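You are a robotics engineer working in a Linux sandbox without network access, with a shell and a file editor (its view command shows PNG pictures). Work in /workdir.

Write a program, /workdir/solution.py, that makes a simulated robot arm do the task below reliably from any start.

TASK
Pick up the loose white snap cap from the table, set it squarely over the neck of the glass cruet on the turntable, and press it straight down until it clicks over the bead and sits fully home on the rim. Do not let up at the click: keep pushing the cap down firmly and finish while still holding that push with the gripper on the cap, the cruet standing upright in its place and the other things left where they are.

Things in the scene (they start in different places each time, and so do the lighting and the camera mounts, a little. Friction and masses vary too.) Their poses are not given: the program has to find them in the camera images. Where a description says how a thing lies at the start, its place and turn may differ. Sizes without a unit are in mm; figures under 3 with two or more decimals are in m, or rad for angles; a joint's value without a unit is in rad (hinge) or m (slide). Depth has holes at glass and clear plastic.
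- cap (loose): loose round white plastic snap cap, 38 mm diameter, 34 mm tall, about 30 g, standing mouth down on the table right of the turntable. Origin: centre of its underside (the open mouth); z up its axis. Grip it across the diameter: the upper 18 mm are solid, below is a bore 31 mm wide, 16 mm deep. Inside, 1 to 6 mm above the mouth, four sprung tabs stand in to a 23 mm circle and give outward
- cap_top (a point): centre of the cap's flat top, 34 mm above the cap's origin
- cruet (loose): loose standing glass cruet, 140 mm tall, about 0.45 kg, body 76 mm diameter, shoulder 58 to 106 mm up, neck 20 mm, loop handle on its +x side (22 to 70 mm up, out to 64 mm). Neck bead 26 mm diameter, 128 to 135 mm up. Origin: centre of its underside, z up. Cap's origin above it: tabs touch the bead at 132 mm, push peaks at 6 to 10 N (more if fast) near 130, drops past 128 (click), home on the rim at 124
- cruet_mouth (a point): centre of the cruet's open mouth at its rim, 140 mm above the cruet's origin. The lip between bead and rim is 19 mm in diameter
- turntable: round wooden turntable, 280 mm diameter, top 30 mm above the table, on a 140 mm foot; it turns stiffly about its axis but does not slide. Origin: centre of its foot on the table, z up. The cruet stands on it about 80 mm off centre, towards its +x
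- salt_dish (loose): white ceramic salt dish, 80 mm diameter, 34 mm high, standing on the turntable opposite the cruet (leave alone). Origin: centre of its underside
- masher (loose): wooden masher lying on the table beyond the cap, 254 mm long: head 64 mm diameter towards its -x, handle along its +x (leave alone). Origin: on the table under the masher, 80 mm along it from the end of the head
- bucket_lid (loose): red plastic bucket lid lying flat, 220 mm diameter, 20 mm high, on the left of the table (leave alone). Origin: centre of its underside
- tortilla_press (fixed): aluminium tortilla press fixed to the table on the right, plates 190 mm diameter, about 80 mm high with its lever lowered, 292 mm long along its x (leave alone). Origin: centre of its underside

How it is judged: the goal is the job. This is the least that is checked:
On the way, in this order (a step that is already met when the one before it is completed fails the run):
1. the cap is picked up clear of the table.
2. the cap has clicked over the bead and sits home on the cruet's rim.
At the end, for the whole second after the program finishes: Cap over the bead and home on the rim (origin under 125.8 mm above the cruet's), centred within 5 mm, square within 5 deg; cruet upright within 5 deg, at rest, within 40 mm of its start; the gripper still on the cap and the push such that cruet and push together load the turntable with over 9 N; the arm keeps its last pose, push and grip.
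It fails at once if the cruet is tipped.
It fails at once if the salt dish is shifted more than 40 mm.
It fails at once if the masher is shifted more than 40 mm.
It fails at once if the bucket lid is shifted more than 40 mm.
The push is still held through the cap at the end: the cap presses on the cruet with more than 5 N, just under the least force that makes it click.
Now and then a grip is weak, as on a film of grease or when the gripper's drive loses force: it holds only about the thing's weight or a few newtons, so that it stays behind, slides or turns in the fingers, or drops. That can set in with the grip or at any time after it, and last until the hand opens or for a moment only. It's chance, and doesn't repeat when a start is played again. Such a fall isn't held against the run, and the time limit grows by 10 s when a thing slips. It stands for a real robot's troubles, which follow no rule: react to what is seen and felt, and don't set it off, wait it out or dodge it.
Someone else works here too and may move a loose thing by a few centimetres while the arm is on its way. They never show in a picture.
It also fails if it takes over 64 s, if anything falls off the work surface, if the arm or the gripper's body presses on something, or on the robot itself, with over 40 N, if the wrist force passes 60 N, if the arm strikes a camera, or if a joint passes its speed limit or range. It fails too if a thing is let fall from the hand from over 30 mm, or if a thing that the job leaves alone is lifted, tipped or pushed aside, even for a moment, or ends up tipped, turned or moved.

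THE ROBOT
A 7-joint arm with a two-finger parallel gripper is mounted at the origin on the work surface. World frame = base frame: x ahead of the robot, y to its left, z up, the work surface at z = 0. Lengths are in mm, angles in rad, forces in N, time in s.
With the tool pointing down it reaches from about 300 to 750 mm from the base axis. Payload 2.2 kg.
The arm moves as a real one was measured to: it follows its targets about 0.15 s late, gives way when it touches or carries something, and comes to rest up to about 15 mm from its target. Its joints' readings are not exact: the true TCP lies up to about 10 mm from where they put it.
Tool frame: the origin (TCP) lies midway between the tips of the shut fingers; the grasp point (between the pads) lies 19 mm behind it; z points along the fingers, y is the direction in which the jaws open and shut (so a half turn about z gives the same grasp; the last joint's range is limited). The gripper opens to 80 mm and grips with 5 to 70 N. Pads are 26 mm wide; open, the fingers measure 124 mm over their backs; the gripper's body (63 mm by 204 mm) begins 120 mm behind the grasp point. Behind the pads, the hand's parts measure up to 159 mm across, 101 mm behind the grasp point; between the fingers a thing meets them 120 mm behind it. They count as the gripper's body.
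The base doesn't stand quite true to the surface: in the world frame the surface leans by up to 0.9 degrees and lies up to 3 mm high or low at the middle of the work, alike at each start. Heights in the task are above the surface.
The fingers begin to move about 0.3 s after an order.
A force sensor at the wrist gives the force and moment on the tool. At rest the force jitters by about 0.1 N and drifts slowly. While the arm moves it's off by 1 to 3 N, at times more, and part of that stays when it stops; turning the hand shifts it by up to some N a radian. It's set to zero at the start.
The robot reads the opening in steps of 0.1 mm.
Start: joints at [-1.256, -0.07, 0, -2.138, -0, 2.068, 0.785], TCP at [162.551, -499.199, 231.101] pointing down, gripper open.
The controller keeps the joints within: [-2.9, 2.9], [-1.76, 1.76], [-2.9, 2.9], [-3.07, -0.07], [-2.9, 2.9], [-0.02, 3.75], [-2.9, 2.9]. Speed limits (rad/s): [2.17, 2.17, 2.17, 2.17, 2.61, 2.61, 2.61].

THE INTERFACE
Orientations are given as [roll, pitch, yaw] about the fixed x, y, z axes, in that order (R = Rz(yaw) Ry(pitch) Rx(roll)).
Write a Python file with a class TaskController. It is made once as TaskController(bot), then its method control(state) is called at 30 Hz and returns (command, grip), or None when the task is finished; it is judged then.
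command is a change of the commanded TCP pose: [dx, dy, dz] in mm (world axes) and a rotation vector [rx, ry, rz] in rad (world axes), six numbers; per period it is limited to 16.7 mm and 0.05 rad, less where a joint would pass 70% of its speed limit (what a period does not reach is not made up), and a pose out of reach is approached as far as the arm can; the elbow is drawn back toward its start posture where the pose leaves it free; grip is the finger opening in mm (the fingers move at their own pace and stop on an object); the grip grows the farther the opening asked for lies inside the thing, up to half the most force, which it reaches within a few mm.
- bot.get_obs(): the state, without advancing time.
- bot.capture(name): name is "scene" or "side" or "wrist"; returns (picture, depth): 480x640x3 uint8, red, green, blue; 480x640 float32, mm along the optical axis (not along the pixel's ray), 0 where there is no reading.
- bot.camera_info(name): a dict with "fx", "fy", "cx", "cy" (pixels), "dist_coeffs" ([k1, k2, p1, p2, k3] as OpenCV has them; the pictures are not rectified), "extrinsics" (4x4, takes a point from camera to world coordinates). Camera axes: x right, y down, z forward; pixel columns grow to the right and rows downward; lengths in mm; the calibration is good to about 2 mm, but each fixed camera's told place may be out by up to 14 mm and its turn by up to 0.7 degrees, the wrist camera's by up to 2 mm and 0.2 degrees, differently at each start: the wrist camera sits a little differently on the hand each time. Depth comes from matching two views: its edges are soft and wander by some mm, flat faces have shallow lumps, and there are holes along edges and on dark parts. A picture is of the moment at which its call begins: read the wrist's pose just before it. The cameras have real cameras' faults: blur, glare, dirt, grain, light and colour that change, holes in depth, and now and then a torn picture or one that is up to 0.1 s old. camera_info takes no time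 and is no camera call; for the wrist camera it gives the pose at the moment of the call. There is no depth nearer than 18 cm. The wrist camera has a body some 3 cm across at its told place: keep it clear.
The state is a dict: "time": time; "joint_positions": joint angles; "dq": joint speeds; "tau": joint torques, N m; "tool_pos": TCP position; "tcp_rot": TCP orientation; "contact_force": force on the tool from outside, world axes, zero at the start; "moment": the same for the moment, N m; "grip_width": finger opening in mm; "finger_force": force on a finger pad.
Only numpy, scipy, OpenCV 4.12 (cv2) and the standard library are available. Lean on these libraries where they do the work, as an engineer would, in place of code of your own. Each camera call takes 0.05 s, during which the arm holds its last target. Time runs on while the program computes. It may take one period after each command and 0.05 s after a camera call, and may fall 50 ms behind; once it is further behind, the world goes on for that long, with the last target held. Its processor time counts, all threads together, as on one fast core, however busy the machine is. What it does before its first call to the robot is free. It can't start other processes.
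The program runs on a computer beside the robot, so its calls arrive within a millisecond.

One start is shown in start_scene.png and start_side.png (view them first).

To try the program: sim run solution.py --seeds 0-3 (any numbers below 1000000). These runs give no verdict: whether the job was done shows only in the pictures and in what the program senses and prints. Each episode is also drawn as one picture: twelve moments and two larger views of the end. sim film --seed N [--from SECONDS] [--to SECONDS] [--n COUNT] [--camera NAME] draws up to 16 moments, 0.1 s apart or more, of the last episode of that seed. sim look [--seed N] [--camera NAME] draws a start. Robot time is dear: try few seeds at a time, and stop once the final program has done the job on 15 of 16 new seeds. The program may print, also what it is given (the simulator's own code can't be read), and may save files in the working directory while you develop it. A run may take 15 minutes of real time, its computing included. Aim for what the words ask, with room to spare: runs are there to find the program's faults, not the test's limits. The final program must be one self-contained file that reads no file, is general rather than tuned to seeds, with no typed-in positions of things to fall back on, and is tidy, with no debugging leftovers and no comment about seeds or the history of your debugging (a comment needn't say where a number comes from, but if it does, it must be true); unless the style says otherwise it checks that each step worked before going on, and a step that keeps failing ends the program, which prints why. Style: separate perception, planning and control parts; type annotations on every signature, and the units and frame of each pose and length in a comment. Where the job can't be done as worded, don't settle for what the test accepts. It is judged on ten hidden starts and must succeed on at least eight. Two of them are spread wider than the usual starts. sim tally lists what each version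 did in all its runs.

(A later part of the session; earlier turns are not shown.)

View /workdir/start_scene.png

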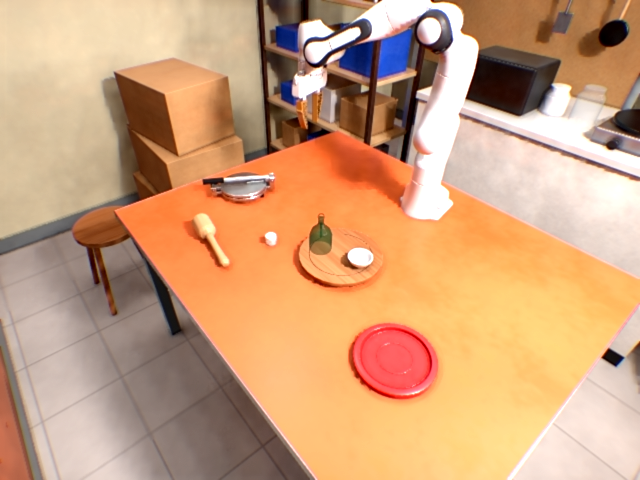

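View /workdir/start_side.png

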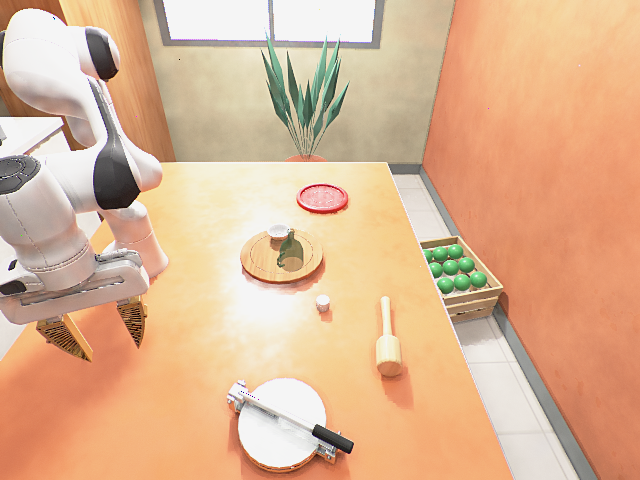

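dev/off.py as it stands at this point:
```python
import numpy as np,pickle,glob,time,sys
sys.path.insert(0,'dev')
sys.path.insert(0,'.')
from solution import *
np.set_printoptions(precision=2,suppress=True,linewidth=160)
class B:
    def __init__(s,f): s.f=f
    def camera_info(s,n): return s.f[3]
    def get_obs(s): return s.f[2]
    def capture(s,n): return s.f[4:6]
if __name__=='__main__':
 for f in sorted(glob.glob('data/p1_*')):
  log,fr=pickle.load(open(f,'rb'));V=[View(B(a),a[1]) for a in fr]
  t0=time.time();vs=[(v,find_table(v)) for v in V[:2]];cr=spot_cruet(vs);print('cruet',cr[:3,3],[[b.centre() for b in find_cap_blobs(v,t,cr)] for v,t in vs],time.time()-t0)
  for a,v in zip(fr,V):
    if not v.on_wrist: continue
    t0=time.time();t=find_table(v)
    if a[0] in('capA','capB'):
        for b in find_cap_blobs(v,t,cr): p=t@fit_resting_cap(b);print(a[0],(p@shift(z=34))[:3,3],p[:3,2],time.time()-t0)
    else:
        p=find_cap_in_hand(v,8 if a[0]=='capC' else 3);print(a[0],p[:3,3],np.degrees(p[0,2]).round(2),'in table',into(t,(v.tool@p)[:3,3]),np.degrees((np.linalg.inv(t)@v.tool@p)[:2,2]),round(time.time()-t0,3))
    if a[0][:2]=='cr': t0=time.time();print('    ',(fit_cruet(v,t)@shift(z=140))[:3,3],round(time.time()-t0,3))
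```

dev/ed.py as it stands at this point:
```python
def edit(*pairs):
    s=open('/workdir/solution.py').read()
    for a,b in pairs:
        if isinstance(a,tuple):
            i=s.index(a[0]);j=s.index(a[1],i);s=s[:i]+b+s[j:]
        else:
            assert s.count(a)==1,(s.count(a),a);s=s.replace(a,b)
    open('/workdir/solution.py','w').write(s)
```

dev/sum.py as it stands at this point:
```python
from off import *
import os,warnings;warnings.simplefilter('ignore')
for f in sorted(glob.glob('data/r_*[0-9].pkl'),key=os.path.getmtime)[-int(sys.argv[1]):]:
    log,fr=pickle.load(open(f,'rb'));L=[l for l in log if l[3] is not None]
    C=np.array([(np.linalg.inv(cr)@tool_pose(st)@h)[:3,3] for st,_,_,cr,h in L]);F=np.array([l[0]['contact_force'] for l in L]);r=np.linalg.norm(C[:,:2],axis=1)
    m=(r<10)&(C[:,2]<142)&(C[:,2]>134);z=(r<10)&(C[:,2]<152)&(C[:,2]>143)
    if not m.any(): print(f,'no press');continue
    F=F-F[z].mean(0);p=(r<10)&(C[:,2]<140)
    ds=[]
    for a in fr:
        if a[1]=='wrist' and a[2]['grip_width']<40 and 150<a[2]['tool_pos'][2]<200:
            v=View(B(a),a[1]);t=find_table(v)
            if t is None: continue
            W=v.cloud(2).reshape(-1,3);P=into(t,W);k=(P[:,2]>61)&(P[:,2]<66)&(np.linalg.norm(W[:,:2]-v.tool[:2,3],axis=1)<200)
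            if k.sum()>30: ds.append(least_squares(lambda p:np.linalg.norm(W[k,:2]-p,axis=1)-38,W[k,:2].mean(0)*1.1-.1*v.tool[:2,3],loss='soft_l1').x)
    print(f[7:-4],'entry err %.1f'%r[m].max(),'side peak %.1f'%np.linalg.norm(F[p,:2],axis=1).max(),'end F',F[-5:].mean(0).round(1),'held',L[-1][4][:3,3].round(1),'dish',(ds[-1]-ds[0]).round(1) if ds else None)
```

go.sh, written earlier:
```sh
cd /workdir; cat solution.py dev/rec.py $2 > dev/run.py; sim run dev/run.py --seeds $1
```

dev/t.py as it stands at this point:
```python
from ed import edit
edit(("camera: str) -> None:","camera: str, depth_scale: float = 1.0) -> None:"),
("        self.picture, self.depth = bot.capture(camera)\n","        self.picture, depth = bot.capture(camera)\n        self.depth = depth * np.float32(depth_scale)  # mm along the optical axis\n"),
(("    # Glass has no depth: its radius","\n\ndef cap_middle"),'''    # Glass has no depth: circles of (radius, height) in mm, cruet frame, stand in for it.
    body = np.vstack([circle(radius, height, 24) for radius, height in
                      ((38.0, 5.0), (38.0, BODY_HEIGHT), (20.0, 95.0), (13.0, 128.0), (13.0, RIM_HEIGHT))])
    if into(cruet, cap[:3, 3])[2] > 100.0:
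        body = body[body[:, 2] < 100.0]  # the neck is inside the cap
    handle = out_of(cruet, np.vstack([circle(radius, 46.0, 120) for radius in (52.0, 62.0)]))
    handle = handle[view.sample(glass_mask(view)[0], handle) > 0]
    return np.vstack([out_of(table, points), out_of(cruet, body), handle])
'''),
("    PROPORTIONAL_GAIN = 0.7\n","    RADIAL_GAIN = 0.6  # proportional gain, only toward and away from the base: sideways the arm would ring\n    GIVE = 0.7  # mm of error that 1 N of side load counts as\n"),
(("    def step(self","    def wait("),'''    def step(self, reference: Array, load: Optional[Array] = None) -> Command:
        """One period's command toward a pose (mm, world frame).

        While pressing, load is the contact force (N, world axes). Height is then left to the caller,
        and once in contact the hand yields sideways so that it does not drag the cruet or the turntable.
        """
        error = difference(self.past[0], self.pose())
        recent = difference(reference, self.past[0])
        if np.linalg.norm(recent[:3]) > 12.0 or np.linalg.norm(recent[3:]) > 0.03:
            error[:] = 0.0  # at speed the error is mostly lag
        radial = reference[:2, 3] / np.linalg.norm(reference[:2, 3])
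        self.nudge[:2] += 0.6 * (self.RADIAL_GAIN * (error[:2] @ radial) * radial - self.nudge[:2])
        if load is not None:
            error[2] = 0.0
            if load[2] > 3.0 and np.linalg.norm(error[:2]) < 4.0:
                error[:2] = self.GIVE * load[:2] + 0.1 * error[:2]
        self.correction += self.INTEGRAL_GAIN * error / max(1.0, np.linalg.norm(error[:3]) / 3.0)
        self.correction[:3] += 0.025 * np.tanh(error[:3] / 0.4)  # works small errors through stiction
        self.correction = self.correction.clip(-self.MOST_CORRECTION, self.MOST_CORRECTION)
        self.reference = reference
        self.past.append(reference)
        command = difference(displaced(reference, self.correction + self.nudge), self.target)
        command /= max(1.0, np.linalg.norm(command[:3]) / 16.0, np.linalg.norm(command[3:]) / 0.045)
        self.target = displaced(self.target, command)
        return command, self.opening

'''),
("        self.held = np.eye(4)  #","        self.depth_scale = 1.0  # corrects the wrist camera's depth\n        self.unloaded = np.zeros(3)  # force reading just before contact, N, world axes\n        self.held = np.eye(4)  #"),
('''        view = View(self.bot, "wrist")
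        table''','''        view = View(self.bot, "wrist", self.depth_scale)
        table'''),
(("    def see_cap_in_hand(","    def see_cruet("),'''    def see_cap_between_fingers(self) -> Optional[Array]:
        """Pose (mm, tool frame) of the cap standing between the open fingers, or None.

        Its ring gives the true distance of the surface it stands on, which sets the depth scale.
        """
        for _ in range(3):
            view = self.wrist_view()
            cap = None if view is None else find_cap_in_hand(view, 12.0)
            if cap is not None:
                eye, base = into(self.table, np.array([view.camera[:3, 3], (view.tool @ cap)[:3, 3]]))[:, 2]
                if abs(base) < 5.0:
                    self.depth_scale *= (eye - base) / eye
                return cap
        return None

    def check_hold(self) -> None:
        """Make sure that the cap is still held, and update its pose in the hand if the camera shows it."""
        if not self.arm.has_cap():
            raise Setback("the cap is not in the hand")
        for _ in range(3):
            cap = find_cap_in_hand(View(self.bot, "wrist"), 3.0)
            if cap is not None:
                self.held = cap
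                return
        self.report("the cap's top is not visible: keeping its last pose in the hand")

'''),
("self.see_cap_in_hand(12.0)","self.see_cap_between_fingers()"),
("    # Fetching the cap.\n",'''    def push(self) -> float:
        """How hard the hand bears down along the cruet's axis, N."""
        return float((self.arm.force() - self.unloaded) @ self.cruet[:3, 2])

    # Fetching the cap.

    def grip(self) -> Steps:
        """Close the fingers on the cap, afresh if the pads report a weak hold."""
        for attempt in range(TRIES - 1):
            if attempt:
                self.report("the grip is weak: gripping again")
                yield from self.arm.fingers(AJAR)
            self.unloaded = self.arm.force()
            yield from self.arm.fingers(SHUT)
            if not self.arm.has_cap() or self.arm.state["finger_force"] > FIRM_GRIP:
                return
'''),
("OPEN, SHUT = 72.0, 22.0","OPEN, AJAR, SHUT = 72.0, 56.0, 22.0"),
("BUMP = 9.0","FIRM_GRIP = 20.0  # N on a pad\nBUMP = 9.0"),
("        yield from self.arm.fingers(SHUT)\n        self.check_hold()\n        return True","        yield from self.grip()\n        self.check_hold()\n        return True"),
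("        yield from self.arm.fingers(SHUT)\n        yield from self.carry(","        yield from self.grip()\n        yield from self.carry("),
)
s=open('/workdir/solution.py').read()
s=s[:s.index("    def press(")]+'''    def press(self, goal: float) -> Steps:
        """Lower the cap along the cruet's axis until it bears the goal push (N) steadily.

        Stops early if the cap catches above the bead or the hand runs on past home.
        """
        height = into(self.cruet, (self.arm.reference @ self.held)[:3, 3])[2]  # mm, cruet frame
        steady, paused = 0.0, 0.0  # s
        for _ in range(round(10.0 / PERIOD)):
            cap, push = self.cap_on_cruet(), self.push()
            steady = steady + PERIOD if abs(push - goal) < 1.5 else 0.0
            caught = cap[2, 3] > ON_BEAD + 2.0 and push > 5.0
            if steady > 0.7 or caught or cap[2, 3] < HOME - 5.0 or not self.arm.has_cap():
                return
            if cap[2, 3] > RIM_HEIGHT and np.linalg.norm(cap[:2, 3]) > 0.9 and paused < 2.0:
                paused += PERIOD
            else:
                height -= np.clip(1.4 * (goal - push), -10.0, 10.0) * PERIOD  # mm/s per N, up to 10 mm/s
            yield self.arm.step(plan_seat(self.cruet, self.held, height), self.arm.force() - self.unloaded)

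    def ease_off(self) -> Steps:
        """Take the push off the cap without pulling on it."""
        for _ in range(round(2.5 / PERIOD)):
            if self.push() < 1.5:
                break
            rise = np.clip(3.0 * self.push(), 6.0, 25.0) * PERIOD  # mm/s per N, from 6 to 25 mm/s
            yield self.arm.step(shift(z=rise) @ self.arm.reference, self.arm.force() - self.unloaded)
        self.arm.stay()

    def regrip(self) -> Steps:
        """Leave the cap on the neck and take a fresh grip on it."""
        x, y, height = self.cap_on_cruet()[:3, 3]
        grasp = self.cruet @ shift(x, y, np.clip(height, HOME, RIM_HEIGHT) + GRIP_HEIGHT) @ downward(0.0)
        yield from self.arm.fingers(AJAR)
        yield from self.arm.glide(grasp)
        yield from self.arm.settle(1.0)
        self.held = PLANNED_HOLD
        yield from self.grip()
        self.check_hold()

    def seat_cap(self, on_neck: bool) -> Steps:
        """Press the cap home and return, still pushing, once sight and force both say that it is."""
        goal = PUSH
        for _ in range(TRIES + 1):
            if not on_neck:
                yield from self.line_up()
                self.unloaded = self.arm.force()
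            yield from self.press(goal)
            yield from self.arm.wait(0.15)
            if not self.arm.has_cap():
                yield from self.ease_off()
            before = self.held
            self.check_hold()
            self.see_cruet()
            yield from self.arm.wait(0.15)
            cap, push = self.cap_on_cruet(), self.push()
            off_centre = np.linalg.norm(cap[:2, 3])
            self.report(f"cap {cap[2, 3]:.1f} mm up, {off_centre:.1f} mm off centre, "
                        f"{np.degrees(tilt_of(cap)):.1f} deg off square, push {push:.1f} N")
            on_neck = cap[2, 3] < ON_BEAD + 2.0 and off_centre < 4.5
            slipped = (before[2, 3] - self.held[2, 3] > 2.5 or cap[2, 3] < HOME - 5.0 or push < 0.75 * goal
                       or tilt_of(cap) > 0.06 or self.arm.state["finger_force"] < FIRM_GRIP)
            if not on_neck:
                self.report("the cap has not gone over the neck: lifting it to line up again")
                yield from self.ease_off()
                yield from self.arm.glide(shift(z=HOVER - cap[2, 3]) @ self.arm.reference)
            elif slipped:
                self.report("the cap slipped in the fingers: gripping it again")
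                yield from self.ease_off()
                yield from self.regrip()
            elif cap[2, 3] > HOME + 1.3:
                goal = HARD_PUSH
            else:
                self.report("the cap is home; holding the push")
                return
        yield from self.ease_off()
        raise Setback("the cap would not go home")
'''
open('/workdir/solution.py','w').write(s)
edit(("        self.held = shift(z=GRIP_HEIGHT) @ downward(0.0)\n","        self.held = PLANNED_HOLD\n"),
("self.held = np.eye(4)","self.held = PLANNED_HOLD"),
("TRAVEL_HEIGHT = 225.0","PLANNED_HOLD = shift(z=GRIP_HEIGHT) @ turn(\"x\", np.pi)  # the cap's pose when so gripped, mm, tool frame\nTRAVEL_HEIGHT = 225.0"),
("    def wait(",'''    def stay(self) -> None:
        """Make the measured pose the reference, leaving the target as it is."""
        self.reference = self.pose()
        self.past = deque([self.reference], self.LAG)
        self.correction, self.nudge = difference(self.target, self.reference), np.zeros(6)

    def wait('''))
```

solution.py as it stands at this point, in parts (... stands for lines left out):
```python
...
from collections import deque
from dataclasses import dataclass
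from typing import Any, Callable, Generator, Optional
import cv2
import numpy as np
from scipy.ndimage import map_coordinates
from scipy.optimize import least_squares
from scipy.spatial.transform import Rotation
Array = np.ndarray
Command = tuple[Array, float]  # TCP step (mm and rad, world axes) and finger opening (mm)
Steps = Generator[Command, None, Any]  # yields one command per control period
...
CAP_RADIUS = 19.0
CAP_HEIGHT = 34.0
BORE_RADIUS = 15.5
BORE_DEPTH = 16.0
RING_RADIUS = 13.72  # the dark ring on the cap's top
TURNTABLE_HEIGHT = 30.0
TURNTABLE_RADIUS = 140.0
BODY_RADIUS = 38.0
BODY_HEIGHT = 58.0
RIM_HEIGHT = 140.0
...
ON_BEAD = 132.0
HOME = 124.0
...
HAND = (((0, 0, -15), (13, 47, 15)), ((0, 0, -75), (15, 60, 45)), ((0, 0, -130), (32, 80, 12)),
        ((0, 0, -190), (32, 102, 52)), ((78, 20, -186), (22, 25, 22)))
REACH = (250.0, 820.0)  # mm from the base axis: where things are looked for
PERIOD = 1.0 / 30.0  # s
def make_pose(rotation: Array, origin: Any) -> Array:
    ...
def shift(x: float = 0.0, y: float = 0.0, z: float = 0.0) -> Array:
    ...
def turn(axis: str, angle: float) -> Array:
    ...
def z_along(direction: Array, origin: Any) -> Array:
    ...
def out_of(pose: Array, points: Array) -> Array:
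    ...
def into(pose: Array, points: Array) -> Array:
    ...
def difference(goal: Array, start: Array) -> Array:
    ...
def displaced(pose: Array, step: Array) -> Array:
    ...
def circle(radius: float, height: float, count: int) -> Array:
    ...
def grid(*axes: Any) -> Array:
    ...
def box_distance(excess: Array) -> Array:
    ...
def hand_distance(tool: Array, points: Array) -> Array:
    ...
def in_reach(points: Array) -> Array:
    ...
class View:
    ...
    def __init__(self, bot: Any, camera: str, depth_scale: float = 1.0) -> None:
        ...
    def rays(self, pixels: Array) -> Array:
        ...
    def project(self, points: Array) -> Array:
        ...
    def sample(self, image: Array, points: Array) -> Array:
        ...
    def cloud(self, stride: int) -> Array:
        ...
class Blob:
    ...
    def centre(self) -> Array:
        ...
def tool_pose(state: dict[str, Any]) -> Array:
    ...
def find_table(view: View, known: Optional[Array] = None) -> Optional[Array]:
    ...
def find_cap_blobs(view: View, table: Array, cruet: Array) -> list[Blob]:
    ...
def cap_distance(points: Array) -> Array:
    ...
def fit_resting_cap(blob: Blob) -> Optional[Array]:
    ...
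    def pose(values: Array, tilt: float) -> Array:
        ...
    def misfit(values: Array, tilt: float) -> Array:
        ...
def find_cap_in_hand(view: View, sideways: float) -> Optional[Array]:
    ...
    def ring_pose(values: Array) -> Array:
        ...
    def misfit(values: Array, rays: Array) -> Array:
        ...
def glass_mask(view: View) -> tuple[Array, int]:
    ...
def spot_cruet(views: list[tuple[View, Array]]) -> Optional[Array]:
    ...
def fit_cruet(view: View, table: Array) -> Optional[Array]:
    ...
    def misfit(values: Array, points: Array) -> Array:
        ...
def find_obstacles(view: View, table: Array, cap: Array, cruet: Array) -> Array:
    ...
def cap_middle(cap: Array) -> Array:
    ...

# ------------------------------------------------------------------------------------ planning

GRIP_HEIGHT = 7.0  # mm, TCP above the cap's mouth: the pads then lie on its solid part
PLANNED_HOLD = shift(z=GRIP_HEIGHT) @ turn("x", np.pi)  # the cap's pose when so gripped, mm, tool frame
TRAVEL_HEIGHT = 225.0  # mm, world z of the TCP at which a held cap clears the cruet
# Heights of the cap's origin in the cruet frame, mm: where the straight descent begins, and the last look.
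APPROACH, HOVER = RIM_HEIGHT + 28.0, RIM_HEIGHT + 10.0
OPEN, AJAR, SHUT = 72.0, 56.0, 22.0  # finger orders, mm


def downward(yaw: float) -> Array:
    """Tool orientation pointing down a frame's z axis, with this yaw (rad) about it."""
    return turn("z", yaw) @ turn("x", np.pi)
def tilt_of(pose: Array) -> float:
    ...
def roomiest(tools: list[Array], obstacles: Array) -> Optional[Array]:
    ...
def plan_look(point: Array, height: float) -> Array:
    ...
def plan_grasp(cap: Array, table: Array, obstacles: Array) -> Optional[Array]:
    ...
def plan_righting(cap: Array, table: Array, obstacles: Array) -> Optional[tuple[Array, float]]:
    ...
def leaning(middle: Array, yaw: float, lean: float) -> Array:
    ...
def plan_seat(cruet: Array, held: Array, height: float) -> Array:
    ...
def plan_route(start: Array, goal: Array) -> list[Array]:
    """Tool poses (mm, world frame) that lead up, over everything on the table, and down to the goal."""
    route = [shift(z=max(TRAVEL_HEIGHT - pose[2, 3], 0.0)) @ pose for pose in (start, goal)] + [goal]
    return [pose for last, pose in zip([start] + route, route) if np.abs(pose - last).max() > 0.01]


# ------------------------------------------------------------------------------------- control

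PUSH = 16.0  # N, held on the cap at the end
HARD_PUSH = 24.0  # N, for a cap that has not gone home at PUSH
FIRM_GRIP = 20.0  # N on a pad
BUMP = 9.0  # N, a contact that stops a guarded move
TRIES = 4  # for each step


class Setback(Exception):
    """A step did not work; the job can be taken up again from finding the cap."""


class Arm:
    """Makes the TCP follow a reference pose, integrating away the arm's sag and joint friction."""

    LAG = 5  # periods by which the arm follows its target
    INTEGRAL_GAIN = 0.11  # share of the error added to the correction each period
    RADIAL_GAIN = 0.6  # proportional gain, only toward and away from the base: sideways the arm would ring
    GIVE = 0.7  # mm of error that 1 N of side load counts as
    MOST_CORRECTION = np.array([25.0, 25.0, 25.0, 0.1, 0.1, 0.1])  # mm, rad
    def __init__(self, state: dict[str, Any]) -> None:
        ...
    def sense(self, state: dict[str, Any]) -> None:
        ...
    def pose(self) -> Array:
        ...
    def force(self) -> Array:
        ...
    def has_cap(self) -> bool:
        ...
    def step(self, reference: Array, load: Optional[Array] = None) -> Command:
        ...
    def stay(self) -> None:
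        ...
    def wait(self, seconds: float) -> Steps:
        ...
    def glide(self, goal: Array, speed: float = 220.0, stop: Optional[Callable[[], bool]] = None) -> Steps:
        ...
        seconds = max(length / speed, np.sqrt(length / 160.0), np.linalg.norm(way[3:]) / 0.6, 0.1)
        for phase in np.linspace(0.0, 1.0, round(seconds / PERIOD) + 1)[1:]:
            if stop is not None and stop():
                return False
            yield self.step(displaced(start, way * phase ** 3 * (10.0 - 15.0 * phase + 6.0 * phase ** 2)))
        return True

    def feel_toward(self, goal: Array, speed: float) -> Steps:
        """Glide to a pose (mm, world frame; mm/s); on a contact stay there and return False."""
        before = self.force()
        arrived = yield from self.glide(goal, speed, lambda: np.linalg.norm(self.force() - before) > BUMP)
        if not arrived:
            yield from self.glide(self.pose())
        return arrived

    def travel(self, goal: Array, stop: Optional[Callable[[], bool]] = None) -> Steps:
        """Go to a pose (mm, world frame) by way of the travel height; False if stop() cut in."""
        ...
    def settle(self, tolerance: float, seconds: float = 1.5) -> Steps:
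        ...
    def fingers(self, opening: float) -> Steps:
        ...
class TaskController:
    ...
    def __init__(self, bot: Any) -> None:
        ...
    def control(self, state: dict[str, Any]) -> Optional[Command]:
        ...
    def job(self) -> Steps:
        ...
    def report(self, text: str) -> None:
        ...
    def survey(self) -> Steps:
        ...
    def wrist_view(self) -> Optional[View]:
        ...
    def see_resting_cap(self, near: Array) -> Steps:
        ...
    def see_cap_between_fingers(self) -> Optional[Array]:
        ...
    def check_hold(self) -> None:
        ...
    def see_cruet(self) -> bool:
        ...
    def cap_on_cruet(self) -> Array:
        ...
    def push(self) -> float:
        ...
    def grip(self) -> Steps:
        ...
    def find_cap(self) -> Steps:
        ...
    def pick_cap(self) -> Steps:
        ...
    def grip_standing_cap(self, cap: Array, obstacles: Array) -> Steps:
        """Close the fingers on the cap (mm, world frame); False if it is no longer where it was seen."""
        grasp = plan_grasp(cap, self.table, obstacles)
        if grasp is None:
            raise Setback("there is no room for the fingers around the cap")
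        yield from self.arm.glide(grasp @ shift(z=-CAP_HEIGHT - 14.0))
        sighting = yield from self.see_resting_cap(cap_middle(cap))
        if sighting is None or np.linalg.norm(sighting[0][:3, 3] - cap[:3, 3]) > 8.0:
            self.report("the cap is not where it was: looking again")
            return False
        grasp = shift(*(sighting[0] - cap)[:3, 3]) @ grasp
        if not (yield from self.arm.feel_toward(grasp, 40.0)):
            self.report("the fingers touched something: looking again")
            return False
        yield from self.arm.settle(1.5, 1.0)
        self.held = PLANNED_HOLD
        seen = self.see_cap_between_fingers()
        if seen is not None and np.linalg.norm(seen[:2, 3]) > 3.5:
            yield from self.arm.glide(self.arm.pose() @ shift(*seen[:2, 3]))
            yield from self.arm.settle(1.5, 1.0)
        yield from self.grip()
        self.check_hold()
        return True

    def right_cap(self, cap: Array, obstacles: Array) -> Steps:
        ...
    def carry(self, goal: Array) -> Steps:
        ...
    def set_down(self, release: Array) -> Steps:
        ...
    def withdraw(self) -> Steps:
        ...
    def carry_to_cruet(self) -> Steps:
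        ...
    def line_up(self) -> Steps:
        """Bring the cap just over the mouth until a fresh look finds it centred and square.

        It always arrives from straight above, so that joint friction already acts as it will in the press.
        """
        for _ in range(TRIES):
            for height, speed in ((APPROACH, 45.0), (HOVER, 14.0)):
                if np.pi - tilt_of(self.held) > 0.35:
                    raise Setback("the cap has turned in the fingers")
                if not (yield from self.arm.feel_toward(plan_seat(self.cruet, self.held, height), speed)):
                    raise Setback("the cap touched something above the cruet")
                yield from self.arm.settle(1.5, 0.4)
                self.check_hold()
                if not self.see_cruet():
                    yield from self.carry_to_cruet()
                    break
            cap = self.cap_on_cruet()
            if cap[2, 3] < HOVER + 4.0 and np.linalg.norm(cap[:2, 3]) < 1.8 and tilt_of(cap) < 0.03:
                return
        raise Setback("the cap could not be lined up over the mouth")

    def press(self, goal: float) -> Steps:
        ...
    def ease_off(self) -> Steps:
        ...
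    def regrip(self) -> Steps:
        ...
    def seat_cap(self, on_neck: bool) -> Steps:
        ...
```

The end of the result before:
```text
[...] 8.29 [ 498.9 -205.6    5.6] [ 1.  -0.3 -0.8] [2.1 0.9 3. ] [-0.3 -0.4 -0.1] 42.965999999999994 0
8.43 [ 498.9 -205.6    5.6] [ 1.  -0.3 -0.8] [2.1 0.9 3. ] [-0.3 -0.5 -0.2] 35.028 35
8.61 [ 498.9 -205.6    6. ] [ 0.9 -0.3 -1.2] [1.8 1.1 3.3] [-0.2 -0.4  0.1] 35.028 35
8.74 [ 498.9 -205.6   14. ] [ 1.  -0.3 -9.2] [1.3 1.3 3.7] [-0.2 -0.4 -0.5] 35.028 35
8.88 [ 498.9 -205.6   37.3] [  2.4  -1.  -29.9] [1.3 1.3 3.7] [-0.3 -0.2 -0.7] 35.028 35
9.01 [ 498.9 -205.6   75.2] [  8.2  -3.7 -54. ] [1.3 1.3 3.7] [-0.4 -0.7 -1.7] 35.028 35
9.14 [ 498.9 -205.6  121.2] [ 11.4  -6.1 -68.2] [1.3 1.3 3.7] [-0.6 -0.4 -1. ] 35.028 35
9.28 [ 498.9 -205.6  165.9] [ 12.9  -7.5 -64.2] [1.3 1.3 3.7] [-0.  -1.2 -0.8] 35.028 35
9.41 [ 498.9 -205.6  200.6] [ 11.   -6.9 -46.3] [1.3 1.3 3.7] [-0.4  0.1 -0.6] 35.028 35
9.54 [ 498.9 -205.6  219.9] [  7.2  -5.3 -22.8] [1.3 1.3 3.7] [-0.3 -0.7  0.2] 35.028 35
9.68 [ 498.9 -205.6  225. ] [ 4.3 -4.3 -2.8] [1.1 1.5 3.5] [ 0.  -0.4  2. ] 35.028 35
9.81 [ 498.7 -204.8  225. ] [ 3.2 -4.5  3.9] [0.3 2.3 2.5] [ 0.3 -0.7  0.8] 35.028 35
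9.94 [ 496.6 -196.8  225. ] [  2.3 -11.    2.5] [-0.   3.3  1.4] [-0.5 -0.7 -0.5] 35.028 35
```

```bash
cd /workdir; cat > dev/t.py <<'E'
from off import *
for f in sorted(glob.glob('data/r_*[0-9].pkl')):
    log,fr=pickle.load(open(f,'rb'));o=[]
    for st,ref,co,cr,h in log:
        if cr is None: continue
        c=(np.linalg.inv(cr)@tool_pose(st)@h)[:3,3]
        if np.hypot(*c[:2])<5 and 136<c[2]<146:
            R=turn('z',np.arctan2(ref[1,3],ref[0,3]))[:3,:3];o.append(np.r_[co[:3]@R,co[3:]@R*1e3])
    print(cr[:2,3],np.mean(o,0))
E
python3 dev/t.py
```

```text
[713.02 129.21] [ 4.77  2.86  3.06 14.04 -7.73 12.1 ]
[576.96  83.28] [  5.6    3.58  -0.64  18.76 -15.42  10.34]
[449.33 134.44] [  4.45  -1.32   1.29  -8.55 -18.81 -17.31]
[471.   133.75] [  3.52  -1.71  -0.7  -10.89 -21.05 -17.55]
```

```bash
cd /workdir; cat > dev/t.py <<'E'
from ed import edit
edit(("    MOST_CORRECTION =","    DESCENT_DRAG = (4.6, -0.016)  # correction for friction on the way down: outward (mm) and pitch (rad)\n    MOST_CORRECTION ="),
("    def wait(",'''    def brace_for_descent(self) -> None:
        """Preset the correction so that joint friction does not bend a descent toward the base."""
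        outward = np.r_[self.reference[:2, 3] / np.linalg.norm(self.reference[:2, 3]), 0.0]
        across = np.cross([0.0, 0.0, 1.0], outward)
        self.correction[:3] += (self.DESCENT_DRAG[0] - self.correction[:3] @ outward) * outward
        self.correction[3:] += (self.DESCENT_DRAG[1] - self.correction[3:] @ across) * across

    def wait('''),
('''    def feel_toward(self, goal: Array, speed: float) -> Steps:
        """Glide to a pose (mm, world frame; mm/s); on a contact stay there and return False."""
''','''    def feel_toward(self, goal: Array, speed: float) -> Steps:
        """Glide down to a pose (mm, world frame; mm/s); on a contact stay there and return False."""
        if np.linalg.norm(goal[:2, 3] - self.reference[:2, 3]) < 8.0:
            self.brace_for_descent()
'''),
("self.arm.feel_toward(grasp, 40.0)","self.arm.feel_toward(grasp, 30.0)"),
("((APPROACH, 45.0), (HOVER, 14.0))","((APPROACH, 30.0), (HOVER, 11.0))"),
("yield from self.arm.settle(1.5, 0.4)","yield from self.arm.wait(0.3)"),
("RIM_HEIGHT + 28.0, RIM_HEIGHT + 10.0","RIM_HEIGHT + 30.0, RIM_HEIGHT + 11.0"),
(("            if cap[2, 3] > RIM_HEIGHT and","            yield self.arm.step(plan_seat"),'''            speed = np.clip(1.4 * (goal - push), -10.0, 10.0)  # mm/s, from the push still missing
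            if cap[2, 3] > RIM_HEIGHT - 1.0:
                speed = min(speed, 6.0)
                if np.linalg.norm(cap[:2, 3]) > 0.9 and paused < 2.5:
                    speed, paused = 1.5, paused + PERIOD
            height -= speed * PERIOD
'''),("round(10.0 / PERIOD)","round(12.0 / PERIOD)"))
E
python3 dev/t.py; cat > dev/drop.py <<'E'
def _hook(s,st,c):
    if not hasattr(s,'td') and s.arm.has_cap() and st['tool_pos'][2]>(40 if s.id%2 else 190): s.td=st['time'];print('INJECT drop',s.td)
    if c is not None and hasattr(s,'td') and st['time']<s.td+.35: return c[0],45.
    return c
TaskController.hook=_hook
E
bash dev/go.sh 7-10 dev/drop.py; python3 dev/sum.py 4
```

```text
seed 7: ran (67.4 s, 0.7 s of it while the program computed)
  peaks (forces smoothed over 0.04 s; joint_speed as a share of its limit): {'wrist_N': 19.05, 'joint_speed': 0.88}
  printed:
    INJECT drop 9.2833
      9.7 s  setback: the cap slipped out of the hand
     13.1 s  the cap has toppled: turning it over
     28.3 s  the cap has toppled: turning it over
     48.5 s  the grip is weak: gripping again
    rec 114723
     66.1 s  cap 122.8 mm up, 1.2 mm off centre, 0.2 deg off square, push 15.5 N
     66.1 s  the cap is home; holding the push
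    rec 114723
seed 8: stopped at 64.00 s: out of time (64.0 s, 1.4 s of it while the program computed)
  peaks (forces smoothed over 0.04 s; joint_speed as a share of its limit): {'wrist_N': 9.44, 'joint_speed': 0.72}; upsets: ['cap was moved 16 mm at 2.9 s']
  printed:
    INJECT drop 8.2833
      8.7 s  setback: the cap slipped out of the hand
     13.9 s  setback: no camera shows the cap
     19.0 s  the cap has toppled: turning it over
     33.2 s  the cap has toppled: turning it over
    rec 119303
seed 9: ran (38.25 s, 0.52 s of it while the program computed)
  peaks (forces smoothed over 0.04 s; joint_speed as a share of its limit): {'wrist_N': 16.18, 'joint_speed': 0.55}; upsets: ['cap was moved 22 mm at 2.9 s']
  printed:
    INJECT drop 9.4583
      9.9 s  setback: the cap slipped out of the hand
     37.0 s  cap 123.0 mm up, 1.5 mm off centre, 0.1 deg off square, push 16.2 N
     37.0 s  the cap is home; holding the push
    rec 115779
seed 10: ran (34.17 s, 0.53 s of it while the program computed)
  peaks (forces smoothed over 0.04 s; joint_speed as a share of its limit): {'wrist_N': 15.11, 'joint_speed': 0.65}
  printed:
    INJECT drop 9.5
      9.9 s  setback: the cap slipped out of the hand
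     32.9 s  cap 123.5 mm up, 2.5 mm off centre, 0.4 deg off square, push 15.3 N
     32.9 s  the cap is home; holding the push
    rec 115821
seed 7 drawn, picture: /workdir/pics/film_18_7.png
seed 8 drawn, picture: /workdir/pics/film_18_8.png
seed 9 drawn, picture: /workdir/pics/film_18_9.png
seed 10 drawn, picture: /workdir/pics/film_18_10.png
4 run
115821 entry err 0.4 side peak 2.3 end F [-1.   0.  15.2] held [ 2.3 -0.7  6.4] dish [-0.6  1.2]
115779 entry err 0.9 side peak 1.4 end F [-1.1 -0.4 16.2] held [1.1 1.4 6.6] dish [-0.9  0.2]
data/r_119303.pkl no press
114723 entry err 1.3 side peak 2.1 end F [-1.1 -0.1 15.4] held [1.5 0.  5.6] dish [-1.2  0.4]
```

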